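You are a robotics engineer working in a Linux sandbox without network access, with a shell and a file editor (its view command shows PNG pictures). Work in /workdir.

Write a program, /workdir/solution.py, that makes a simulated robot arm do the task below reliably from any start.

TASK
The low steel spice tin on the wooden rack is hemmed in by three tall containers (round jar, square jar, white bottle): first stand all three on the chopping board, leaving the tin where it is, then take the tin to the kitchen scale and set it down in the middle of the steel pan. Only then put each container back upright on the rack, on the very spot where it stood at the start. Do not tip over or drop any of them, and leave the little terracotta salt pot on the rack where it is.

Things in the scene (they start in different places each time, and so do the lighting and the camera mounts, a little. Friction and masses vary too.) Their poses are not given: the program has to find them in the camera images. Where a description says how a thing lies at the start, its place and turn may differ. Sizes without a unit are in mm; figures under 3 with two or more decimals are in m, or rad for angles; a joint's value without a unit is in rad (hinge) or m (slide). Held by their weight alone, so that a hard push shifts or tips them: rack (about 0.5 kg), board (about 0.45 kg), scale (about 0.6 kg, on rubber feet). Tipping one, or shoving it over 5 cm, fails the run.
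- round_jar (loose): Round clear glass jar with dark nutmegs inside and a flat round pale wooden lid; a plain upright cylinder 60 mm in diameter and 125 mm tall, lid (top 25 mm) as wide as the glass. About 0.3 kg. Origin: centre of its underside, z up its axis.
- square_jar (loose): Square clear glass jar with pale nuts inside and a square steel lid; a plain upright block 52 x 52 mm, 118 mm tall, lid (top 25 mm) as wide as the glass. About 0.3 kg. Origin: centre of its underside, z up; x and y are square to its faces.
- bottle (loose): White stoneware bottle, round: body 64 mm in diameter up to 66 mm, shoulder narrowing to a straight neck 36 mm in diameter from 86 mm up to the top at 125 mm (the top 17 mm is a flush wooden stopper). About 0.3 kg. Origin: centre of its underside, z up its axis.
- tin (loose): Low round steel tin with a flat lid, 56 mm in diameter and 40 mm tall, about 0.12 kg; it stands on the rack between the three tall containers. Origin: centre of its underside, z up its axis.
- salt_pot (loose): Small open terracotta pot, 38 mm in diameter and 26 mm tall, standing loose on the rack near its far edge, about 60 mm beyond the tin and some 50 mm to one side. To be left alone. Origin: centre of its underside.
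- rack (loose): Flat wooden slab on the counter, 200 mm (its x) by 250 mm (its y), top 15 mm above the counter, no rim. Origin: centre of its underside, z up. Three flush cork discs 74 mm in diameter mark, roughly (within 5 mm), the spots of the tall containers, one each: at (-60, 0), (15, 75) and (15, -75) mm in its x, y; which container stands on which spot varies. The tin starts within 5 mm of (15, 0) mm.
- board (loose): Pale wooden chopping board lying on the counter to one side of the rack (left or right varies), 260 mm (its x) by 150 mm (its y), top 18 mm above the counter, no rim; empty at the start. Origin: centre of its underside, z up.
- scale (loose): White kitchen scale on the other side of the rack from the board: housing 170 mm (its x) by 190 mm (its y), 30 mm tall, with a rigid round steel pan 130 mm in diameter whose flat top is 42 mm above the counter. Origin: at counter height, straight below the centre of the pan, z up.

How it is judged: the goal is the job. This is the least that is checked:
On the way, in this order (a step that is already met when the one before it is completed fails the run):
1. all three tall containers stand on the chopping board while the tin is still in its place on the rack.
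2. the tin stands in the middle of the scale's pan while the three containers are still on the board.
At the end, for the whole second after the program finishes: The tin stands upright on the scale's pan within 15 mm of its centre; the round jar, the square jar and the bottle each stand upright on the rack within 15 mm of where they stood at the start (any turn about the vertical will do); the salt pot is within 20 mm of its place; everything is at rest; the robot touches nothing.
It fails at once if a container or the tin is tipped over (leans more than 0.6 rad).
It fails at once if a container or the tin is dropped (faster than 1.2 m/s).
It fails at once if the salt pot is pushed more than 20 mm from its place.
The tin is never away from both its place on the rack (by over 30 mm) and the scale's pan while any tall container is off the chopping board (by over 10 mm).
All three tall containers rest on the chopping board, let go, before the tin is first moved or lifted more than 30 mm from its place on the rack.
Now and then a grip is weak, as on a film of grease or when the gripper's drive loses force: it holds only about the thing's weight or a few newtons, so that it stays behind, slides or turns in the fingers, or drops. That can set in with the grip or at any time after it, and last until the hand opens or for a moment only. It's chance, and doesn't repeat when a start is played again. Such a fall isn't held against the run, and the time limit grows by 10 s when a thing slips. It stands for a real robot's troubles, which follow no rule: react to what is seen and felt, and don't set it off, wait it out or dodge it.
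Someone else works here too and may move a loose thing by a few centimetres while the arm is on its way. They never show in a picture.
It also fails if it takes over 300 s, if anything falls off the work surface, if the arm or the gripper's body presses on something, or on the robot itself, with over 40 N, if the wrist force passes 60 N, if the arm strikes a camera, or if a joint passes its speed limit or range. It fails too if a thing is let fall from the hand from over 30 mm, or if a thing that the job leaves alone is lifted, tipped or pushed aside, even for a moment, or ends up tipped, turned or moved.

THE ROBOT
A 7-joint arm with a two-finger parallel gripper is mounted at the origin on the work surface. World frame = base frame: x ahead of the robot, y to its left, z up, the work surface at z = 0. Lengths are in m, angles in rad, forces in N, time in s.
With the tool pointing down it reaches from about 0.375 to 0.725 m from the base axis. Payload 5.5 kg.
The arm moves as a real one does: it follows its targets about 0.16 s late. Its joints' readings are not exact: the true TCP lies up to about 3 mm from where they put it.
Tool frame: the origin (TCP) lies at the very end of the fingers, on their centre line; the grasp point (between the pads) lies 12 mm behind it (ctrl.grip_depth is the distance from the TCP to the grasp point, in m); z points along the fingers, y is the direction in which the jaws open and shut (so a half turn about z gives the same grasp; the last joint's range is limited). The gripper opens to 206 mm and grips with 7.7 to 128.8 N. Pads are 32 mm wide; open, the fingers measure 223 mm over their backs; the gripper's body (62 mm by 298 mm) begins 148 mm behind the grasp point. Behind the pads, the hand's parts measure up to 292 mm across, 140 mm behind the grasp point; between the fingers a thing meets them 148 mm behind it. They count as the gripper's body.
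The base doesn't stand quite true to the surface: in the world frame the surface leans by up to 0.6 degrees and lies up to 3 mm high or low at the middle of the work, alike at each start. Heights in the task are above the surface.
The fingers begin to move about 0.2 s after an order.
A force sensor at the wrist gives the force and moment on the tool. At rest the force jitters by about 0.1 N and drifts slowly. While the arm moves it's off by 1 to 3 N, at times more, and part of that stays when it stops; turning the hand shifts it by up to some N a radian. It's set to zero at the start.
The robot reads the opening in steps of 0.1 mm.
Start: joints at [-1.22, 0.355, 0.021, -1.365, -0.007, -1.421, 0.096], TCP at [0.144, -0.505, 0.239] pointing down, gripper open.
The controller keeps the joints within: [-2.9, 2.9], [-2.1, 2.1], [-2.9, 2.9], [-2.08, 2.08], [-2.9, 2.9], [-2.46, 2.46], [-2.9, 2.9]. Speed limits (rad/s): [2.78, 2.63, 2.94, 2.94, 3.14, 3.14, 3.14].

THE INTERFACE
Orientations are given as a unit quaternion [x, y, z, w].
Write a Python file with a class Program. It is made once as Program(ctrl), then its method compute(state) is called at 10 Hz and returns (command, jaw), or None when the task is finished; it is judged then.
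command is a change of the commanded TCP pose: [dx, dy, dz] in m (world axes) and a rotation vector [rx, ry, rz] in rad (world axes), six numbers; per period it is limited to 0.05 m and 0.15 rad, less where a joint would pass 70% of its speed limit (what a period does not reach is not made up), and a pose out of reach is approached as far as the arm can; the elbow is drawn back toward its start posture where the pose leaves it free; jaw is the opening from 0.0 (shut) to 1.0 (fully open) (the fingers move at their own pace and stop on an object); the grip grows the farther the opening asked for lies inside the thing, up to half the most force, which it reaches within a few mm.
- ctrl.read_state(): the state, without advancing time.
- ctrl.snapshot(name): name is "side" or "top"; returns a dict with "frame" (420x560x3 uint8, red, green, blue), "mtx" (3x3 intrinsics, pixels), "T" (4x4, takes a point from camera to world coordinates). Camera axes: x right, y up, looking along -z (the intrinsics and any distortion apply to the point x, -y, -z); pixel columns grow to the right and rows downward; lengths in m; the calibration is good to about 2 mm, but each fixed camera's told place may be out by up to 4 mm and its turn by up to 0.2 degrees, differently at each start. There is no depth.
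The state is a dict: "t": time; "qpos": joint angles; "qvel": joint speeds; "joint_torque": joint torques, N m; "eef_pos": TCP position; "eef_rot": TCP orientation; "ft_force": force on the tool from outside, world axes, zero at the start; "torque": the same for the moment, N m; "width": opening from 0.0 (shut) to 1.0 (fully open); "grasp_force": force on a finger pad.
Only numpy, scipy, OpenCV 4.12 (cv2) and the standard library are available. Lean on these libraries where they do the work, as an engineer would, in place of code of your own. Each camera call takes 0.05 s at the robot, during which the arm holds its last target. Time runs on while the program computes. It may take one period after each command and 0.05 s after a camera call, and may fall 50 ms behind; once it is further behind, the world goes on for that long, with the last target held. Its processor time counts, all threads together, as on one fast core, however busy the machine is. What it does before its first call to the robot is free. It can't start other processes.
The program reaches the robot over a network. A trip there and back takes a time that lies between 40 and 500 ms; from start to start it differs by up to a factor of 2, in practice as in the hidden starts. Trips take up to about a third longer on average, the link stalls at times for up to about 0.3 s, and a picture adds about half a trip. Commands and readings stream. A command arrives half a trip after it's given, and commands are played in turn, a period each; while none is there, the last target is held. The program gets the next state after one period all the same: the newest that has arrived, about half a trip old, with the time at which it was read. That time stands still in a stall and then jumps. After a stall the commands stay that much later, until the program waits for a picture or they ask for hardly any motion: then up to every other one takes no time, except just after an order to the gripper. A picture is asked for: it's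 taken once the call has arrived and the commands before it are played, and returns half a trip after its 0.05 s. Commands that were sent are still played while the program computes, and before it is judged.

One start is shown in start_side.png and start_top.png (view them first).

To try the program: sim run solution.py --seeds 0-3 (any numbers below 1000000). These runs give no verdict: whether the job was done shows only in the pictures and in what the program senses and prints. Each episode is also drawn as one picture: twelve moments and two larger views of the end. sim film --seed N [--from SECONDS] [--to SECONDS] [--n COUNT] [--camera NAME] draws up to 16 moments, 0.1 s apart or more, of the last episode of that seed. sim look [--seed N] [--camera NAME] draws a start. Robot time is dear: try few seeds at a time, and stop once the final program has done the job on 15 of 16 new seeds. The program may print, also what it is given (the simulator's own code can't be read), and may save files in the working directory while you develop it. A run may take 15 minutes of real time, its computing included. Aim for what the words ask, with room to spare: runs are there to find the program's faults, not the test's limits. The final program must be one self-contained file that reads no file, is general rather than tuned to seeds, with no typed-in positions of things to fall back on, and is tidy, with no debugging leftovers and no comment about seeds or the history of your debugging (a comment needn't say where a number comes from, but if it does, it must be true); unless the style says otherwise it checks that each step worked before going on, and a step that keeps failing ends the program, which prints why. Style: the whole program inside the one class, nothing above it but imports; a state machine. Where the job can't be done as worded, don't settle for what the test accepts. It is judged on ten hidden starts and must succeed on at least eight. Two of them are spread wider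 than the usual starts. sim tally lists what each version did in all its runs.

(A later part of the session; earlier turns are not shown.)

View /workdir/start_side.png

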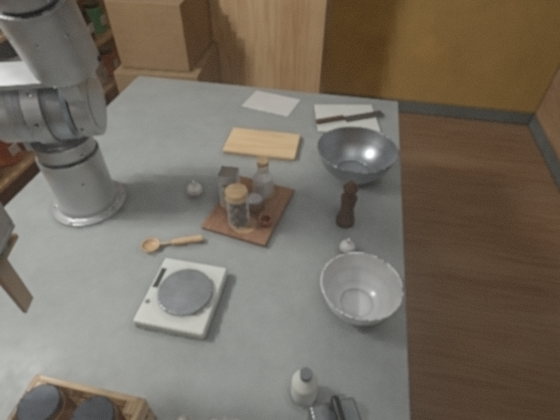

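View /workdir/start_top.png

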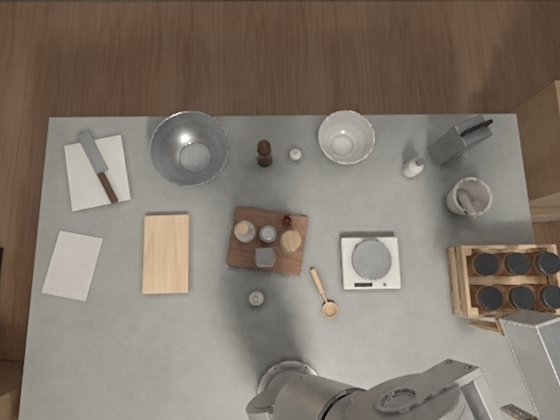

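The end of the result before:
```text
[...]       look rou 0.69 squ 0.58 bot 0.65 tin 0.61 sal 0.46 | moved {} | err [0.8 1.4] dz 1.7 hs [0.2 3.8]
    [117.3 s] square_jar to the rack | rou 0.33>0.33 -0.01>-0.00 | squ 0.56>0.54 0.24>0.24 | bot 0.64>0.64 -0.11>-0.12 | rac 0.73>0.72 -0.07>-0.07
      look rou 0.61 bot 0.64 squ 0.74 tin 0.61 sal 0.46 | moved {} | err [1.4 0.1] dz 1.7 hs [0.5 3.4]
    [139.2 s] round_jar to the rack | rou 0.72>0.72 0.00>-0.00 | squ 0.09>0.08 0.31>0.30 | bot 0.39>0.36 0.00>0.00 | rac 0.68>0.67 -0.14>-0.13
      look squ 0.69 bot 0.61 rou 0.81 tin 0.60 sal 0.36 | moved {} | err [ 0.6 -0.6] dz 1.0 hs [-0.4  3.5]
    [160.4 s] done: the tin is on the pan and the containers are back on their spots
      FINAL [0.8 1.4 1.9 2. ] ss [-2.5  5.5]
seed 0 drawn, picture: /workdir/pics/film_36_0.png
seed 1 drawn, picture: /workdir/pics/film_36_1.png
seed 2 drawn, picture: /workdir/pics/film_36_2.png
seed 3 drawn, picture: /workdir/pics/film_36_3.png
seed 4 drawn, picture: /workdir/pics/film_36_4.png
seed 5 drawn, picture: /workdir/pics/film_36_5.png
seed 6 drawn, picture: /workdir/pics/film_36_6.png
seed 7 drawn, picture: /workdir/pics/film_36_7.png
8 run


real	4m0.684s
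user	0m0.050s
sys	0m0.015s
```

```bash
cd /workdir; python3 rl.py 7 78 83 2; sim film --seed 7 --from 79 --to 83 --n 8; cat > routes.py <<'E'
from rl import *
ims=[]
for s in map(int,sys.argv[1:]):
    L=rd(s); S=[e for e in L if e[0]=='shot' and e[1]=='top']; c=S[-1][3]
    im=cv2.resize(c['frame'],None,fx=2,fy=2,interpolation=cv2.INTER_CUBIC)
    for e in L:
        if e[0]=='st' and e[4]=='carry':
            u=proj(c,np.r_[e[2][:2],.06])[0]*2; cv2.circle(im,(int(u[0]),int(u[1])),1,(255,0,0) if e[2][2]<.12 else (0,0,255) if e[2][2]>.17 else (0,160,0),-1)
    im=im[230:630,230:870].copy(); cv2.putText(im,str(s),(5,20),0,.7,(255,255,0),2); ims.append(im)
sheet(ims,3,'pics/a.png')
E
python3 routes.py 0 1 2 3 4 5 6 7
cat > z.py <<'E'
from rl import *
from t1 import draw
exec(open('full.py').read())
ims=[]
for s in(0,2,3,5):
  S=[e for e in rd(s) if e[0]=='shot']; i=[k for k,e in enumerate(S) if e[1]=='top' and e[4]['job'].get('name')=='tin'][-1]
  p=Program.__new__(Program); p.__dict__.update(S[i+2][4]); p.backdrop={}
  from t1 import C; p.ctrl=C({'top':S[i][3],'side':S[i+1][3]})
  for n in('scale','board'):
    for k,cam in enumerate(('top','side')): ims.append(draw(p,p.take_view(cam),S[i+k][3]['frame'],p.poses,p.poses[n][:3]+[0,0,.05],45,5))
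sheet(ims,4,'pics/b.png')
E
python3 z.py
```

View /workdir/pics/a.png

View /workdir/pics/b.png

```text
carry 78.16 [647.4  76.4  85. ] -0.52 [647.7  72.7  84.8] [-0.2 -0.4 -0.8] 51.0 54.8 64.4
carry 78.37 [647.   89.1  85. ] -0.52 [647.3  72.1  84.8] [-0.1 -0.5 -0.9] 51.0 54.8 64.4
carry 78.56 [649.2 109.4  85. ] -0.52 [647.4  71.9  84.8] [-0.2 -0.1 -1.1] 51.0 54.8 64.4
carry 78.78 [653.  136.5  85. ] -0.52 [648.   71.9  85.6] [-0.3 -0.6 -0.9] 51.0 54.8 64.4
carry 78.97 [654.7 169.3  85. ] -0.52 [648.1  74.9  86. ] [-0.2 -1.3 -0.4] 51.0 54.8 64.4
carry 79.18 [654.5 206.2  85. ] -0.52 [648.7  93.2  88.5] [-0.7 -1.3 -1.1] 51.0 54.8 64.4
carry 79.34 [644.6 244.   85. ] -0.52 [650.9 111.9  88.6] [-0.9 -0.7 -0.5] 51.0 54.8 64.4
carry 79.58 [628.1 280.   85. ] -0.52 [654.3 145.7  85.6] [-0.8 -0.5 -1.7] 51.0 54.8 64.4
carry 79.78 [608.3 312.7  85. ] -0.52 [654.9 178.   85.4] [ 0.8  0.6 -1.1] 51.0 54.8 64.4
carry 79.98 [586.4 340.1  85. ] -0.52 [652.8 217.3  85.5] [ 0.5 -1.  -1.3] 51.0 54.8 64.4
carry 80.12 [577.8 349.5  85. ] -0.52 [644.3 242.3  85.3] [ -5.1 -17.2   0.7] 51.0 54.8 78.9
carry 80.30 [590.2 329.5  85.1] -0.52 [629.4 269.6  84.2] [-1.1  0.6  0.2] 51.0 54.8 64.4
carry 80.58 [610.2 297.2  85.2] -0.52 [600.8 321.5  83.3] [ 0.4 -0.4 -1.6] 51.0 54.8 64.4
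carry 80.70 [630.3 264.9  85.2] -0.52 [587.5 338.6  84.4] [-0.5 -0.2 -0.3] 51.0 54.8 64.4
carry 80.93 [642.7 245.   85.3] -0.52 [577.5 349.4  85.8] [-1.5  2.7 -0.9] 51.0 54.8 64.4
carry 81.17 [644.3 242.3  85.7] -0.52 [594.  322.5  86.5] [-1.7  0.2 -0.6] 51.0 54.8 64.4
carry 81.38 [644.3 242.3  88.7] -0.52 [619.  286.9  87.8] [-1.4 -0.1 -0.8] 51.0 54.8 64.4
carry 81.58 [644.3 242.3  94.8] -0.52 [634.6 256.8  85.8] [-0.5 -0.1 -1.6] 51.0 54.8 64.8
carry 81.78 [644.3 242.3 103.8] -0.52 [643.2 242.9  85.5] [-2.8 -0.1 -0.7] 51.0 54.8 66.4
carry 81.98 [644.3 242.3 115.5] -0.52 [643.3 242.4  86.1] [-1.8 -0.4 -2.5] 51.0 54.8 65.8
carry 82.17 [644.3 242.3 129.8] -0.52 [643.2 242.4  88.3] [-1.  -0.9 -1.7] 51.0 54.8 65.6
carry 82.37 [644.3 242.3 146.4] -0.52 [643.4 242.1  94.3] [-0.6 -0.4 -2.2] 51.0 54.8 64.7
carry 82.54 [644.3 242.3 165.1] -0.52 [644.3 241.8 104.7] [-0.2 -0.5 -0.9] 51.0 54.8 64.4
carry 82.78 [638.3 250.9 175. ] -0.52 [644.5 241.9 120.1] [-0.4 -1.2 -1.2] 51.0 54.8 64.4
carry 82.95 [625.8 268.8 175. ] -0.52 [644.4 241.9 132.3] [ 1.1  0.  -0.9] 51.0 54.8 64.4
picture: /workdir/pics/part_2_7.png
```

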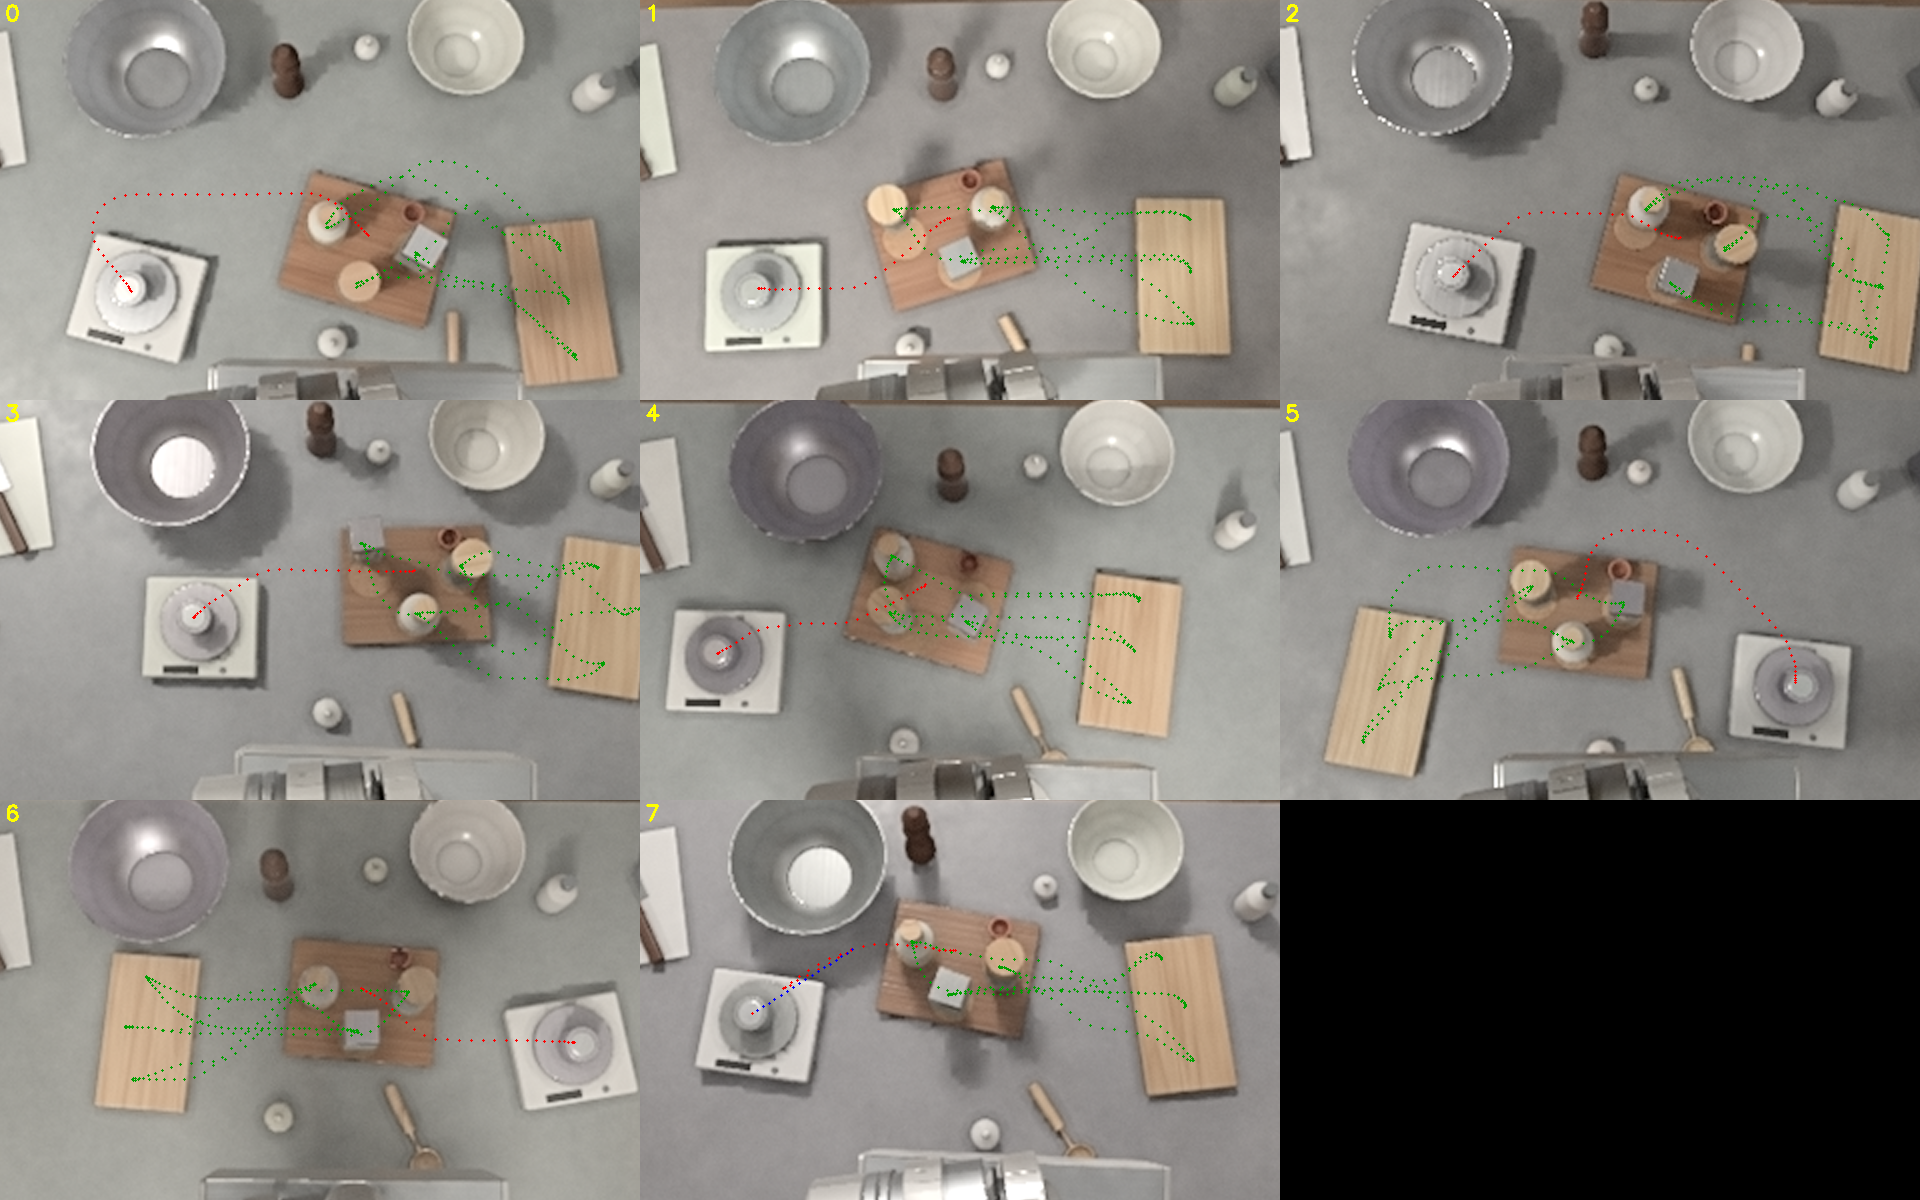

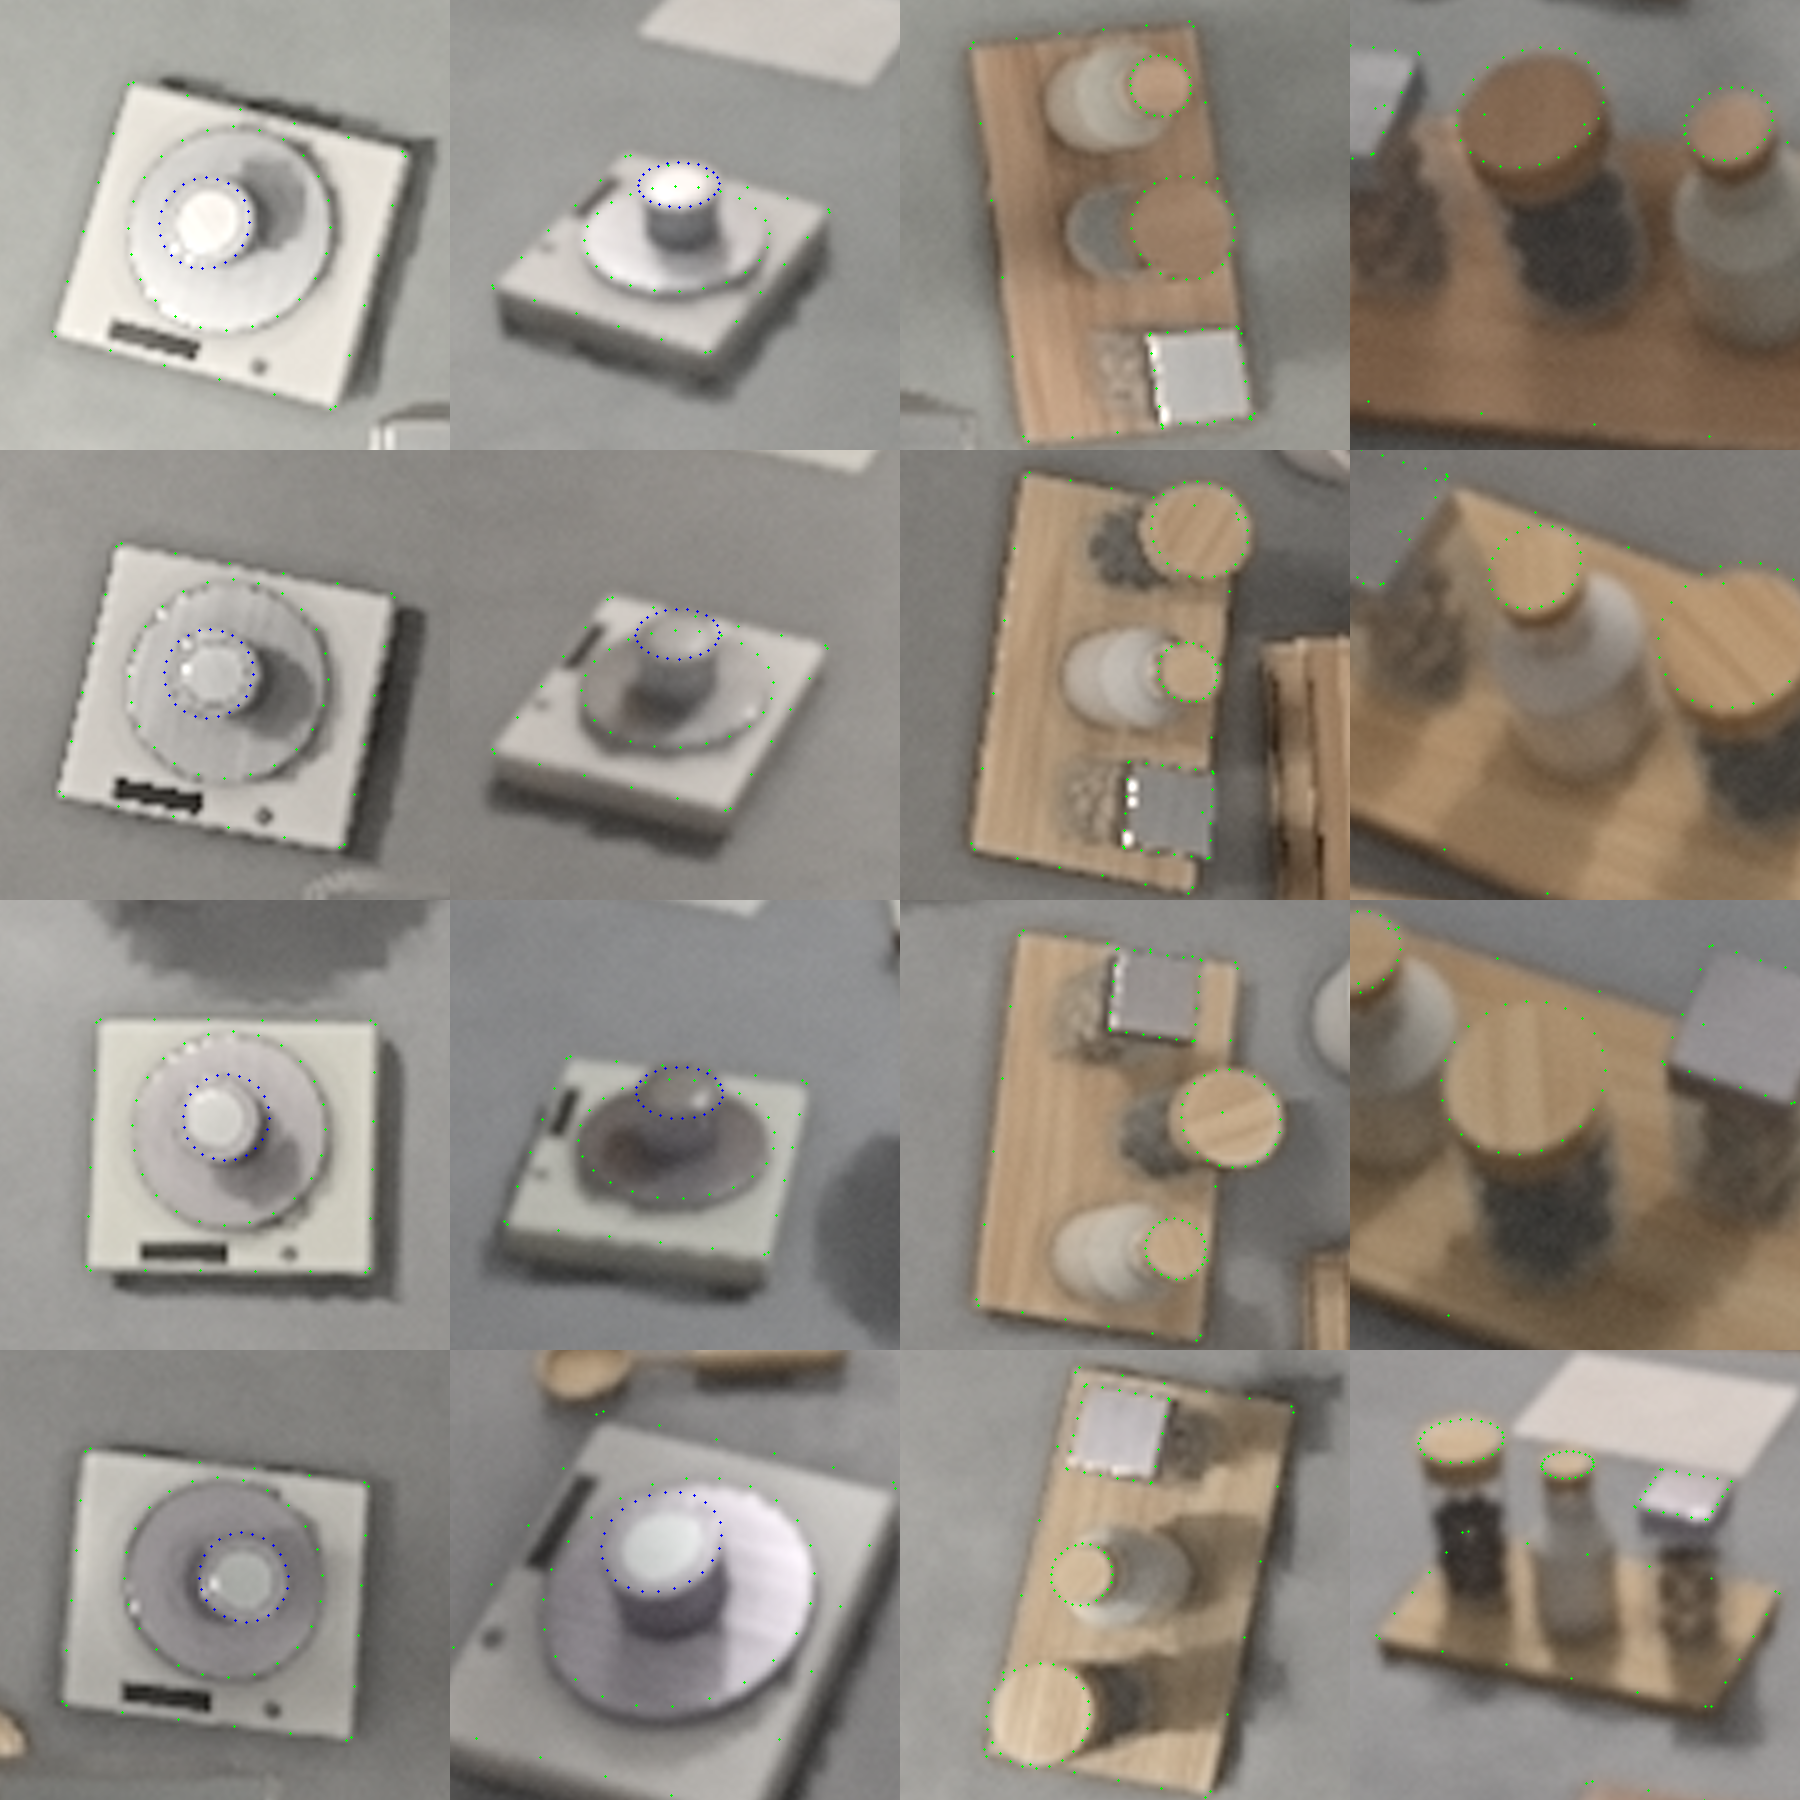

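```bash
cd /workdir; cat > t3.py <<'E'
from rl import *
from t1 import C
exec(open('p_head.py').read()+open('p_sm.py').read()+open('p_vis.py').read()+open('p_vis2.py').read())
np.set_printoptions(precision=2)
def replay(s):
    S=[e for e in rd(s) if e[0]=='shot']
    p=Program.__new__(Program); p.poses={};p.job={};p.shift_evidence=[];p.backdrop={}; p.ctrl=C({'top':S[0][3],'side':S[1][3]}); assert not p.find_everything()
    for i in range(2,len(S)-1):
        if S[i][1]=='top':
            p.__dict__.update(S[i][4]); p.ctrl=C({'top':S[i][3],'side':S[i+1][3]}); yield p
if __name__=='__main__':
  V={'plain':[(.028,.028,0,.04,'grey')],'z37':[(.027,.027,0,.037,'grey')],'bev':[(.028,.028,0,.036,'grey'),(.028,.020,.036,.04,'grey')],'bev2':[(.027,.027,0,.036,'grey'),(.027,.019,.036,.04,'grey')]}
  for s in range(8):
    for p in replay(s):
        if p.job['name']=='tin' and 'left_at' in p.job:
            p.top,p.side=p.take_view('top'),p.take_view('side'); F=[p.top['foreground'],p.side['foreground']]; R=[p.top,p.side]
            o=''
            for k,v in V.items():
                p.SHAPES=dict(Program.SHAPES,tin=v); c=p.poses['scale']+[0,0,.042,0]
                q,sc=p.refine(F,'tin',c,.01); q2,_=p.refine(F[:1],'tin',c,.01); g=p.grid(.08,.08,.004); g=c[:2]+g[np.hypot(*g.T)>.02]; _,f=p.search(F,'tin',np.c_[g,p.level(g)]); o+=f' {k} {(q-c)[:2]*1e3} {(q2-c)[:2]*1e3} {sc:.2f}/{f:.2f}'
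            print(s,o); o=''
            for n in p.CONTAINERS:
                c=p.poses[n]; g=p.grid(.12,.3,.004); g=c[:2]+g[np.hypot(*g.T)>.02]
                for m in p.MOVABLES:
                    if m!=n: g=g[p.distance_to(m,g)>.015]
                q,f=p.search(F,n,np.c_[g,p.level(g)]); o+=f' {n} fg {p.refine(F,n,c)[1]:.2f}/{f:.2f} raw {p.refine(R,n,c)[1]:.2f}/{p.refine(R,n,q)[1]:.2f} sep {p.refine(F[:1],n,c)[1]:.2f} {p.refine(F[1:],n,c)[1]:.2f} {(p.refine(R[1:],n,c)[0]-p.refine(R[:1],n,c)[0])[:2]*1e3}'
            print('    ',o)
E
OPENBLAS_NUM_THREADS=1 python3 t3.py; python3 - <<'E'
from rl import *
import collections
for s in range(8):
    L=[e for e in rd(s) if e[0]=='st']
    print(s,[(round(a[1]['width']*206,1)) for a,b in zip(L,L[1:]) if a[4]=='carry' and b[4]=='set_down'],[(round(a[1]['width']*206,1),round(a[1]['grasp_force'])) for a,b in zip(L,L[1:]) if a[4]=='set_down' and b[4]=='release'])
E
```

```text
0  plain [2.5 5. ] [-2.  -0.5] 0.64/0.50 z37 [2.5 6. ] [-1.  -1.5] 0.65/0.53 bev [2. 2.] [ 1.  -0.5] 0.62/0.50 bev2 [2.5 2.5] [ 0.5 -0.5] 0.63/0.51
      round_jar fg 0.60/0.30 raw 0.68/0.31 sep 0.50 0.75 [ 4. -5.] square_jar fg 0.60/0.41 raw 0.71/0.42 sep 0.60 0.60 [ 0.5 -1. ] bottle fg 0.58/0.20 raw 0.64/0.17 sep 0.60 0.61 [ 2.5 -3.5]
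1  plain [0.5 1. ] [1.  1.5] 0.57/0.40 z37 [0.  1.5] [0.5 1. ] 0.59/0.39 bev [-1.5 -3. ] [-2.5 -3.5] 0.53/0.40 bev2 [-0.5 -4. ] [-3.  -3.5] 0.52/0.40
      round_jar fg 0.57/0.21 raw 0.70/0.31 sep 0.45 0.70 [ 0.  -2.5] square_jar fg 0.60/0.36 raw 0.67/0.46 sep 0.58 0.63 [-1.  0.] bottle fg 0.50/0.18 raw 0.55/0.22 sep 0.58 0.46 [-1.5 -3. ]
2  plain [0.5 4. ] [0.5 5. ] 0.51/0.44 z37 [1. 5.] [-4.5 -1. ] 0.51/0.44 bev [ 1.5 -3.5] [-0.5 -6.5] 0.50/0.42 bev2 [ 2.  -2.5] [-0.5 -4.5] 0.50/0.43
      round_jar fg 0.66/0.40 raw 0.72/0.41 sep 0.75 0.57 [ 1.  -2.5] square_jar fg 0.50/0.38 raw 0.56/0.37 sep 0.55 0.46 [ 0.5 -0.5] bottle fg 0.47/0.18 raw 0.55/0.18 sep 0.52 0.44 [ 2.5 -1. ]
3  plain [ 2.5 -6. ] [ 2.5 -6.5] 0.55/0.41 z37 [ 2.5 -4.5] [ 2. -5.] 0.56/0.41 bev [ 2.5 -4. ] [ 2.5 -3.5] 0.55/0.40 bev2 [ 3.5 -4. ] [ 2.  -2.5] 0.55/0.40
      round_jar fg 0.63/0.30 raw 0.71/0.30 sep 0.67 0.60 [0. 0.] square_jar fg 0.56/0.35 raw 0.63/0.39 sep 0.62 0.50 [-2.   1.5] bottle fg 0.49/0.18 raw 0.55/0.17 sep 0.54 0.45 [0.  1.5]
4  plain [ 0.  -3.5] [ 1. -4.] 0.61/0.44 z37 [ 0.  -2.5] [ 1.  -3.5] 0.61/0.44 bev [ 0. -2.] [ 1.  -2.5] 0.59/0.39 bev2 [ 0.  -1.5] [ 1.  -2.5] 0.59/0.39
      round_jar fg 0.62/0.29 raw 0.69/0.45 sep 0.62 0.64 [ 0.5 -2. ] square_jar fg 0.57/0.40 raw 0.63/0.44 sep 0.69 0.49 [ 2.5 -3. ] bottle fg 0.51/0.19 raw 0.60/0.16 sep 0.44 0.60 [ 1.5 -3.5]
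5  plain [-1.5 -2.5] [-3.5 -1.5] 0.67/0.44 z37 [-2.  -3.5] [-3. -3.] 0.69/0.44 bev [-0.5 -3. ] [-4.  -0.5] 0.64/0.38 bev2 [-1.5 -4. ] [-3.5 -2. ] 0.65/0.38
      round_jar fg 0.40/0.30 raw 0.52/0.40 sep 0.28 0.56 [-3.5  7.5] square_jar fg 0.56/0.39 raw 0.64/0.51 sep 0.57 0.56 [-6.  -1.5] bottle fg 0.40/0.28 raw 0.43/0.37 sep 0.41 0.40 [-2.5  4. ]
6  plain [-1.  -0.5] [-2.  -0.5] 0.64/0.41 z37 [-0.5 -1.5] [-1.5 -1. ] 0.65/0.40 bev [-1.  0.] [-1.   1.5] 0.60/0.39 bev2 [-2.  -0.5] [-2.   0.5] 0.61/0.39
      round_jar fg 0.59/0.26 raw 0.65/0.44 sep 0.54 0.65 [0.  5.5] square_jar fg 0.54/0.38 raw 0.63/0.49 sep 0.53 0.58 [ 4. -1.] bottle fg 0.44/0.18 raw 0.48/0.18 sep 0.45 0.46 [-0.5  4.5]
7  plain [0.  1.5] [0.5 1.5] 0.61/0.41 z37 [0.5 2.5] [0.5 2. ] 0.62/0.41 bev [1. 1.] [1.  0.5] 0.57/0.40 bev2 [0.5 1.5] [1. 1.] 0.57/0.40
      round_jar fg 0.69/0.27 raw 0.79/0.56 sep 0.67 0.76 [ 0.  -4.5] square_jar fg 0.59/0.40 raw 0.65/0.47 sep 0.60 0.59 [ 0.5 -0.5] bottle fg 0.56/0.18 raw 0.63/0.17 sep 0.49 0.64 [ 2.5 -3. ]
0 [51.9, 59.3, 35.2, 54.8, 35.2, 59.3, 52.1] [(52.2, 11), (59.9, 10), (35.9, 12), (55.5, 13), (35.8, 13), (59.9, 13), (52.5, 11)]
1 [35.1, 51.9, 59.3, 54.8, 59.3, 51.9, 35.1] [(35.7, 11), (52.1, 10), (59.9, 10), (55.5, 13), (59.9, 10), (52.2, 13), (35.7, 12)]
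2 [59.3, 51.9, 35.2, 54.8, 35.1, 52.3, 59.3] [(59.8, 13), (52.1, 12), (35.8, 12), (55.5, 13), (35.8, 12), (52.8, 12), (59.9, 10)]
3 [59.3, 35.2, 51.9, 54.8, 51.9, 35.1, 59.3] [(59.8, 13), (35.8, 12), (52.2, 9), (55.5, 14), (52.1, 11), (35.8, 11), (59.8, 13)]
4 [51.9, 59.3, 35.2, 54.8, 35.2, 59.3, 51.9] [(52.1, 9), (59.9, 10), (35.9, 11), (55.5, 13), (35.7, 13), (59.9, 10), (52.2, 11)]
5 [59.3, 35.2, 51.9, 54.8, 51.9, 35.2, 59.3] [(59.9, 10), (35.8, 11), (52.1, 10), (55.5, 13), (52.2, 10), (35.9, 12), (59.8, 13)]
6 [35.2, 51.9, 59.3, 54.8, 59.3, 51.9, 35.2] [(35.8, 11), (52.1, 10), (59.9, 10), (55.5, 12), (59.9, 13), (52.2, 9), (35.7, 12)]
7 [59.3, 51.9, 35.2, 54.8, 35.2, 51.9, 59.3] [(59.8, 13), (52.1, 11), (35.7, 12), (55.5, 11), (35.7, 12), (52.1, 10), (59.8, 13)]
```

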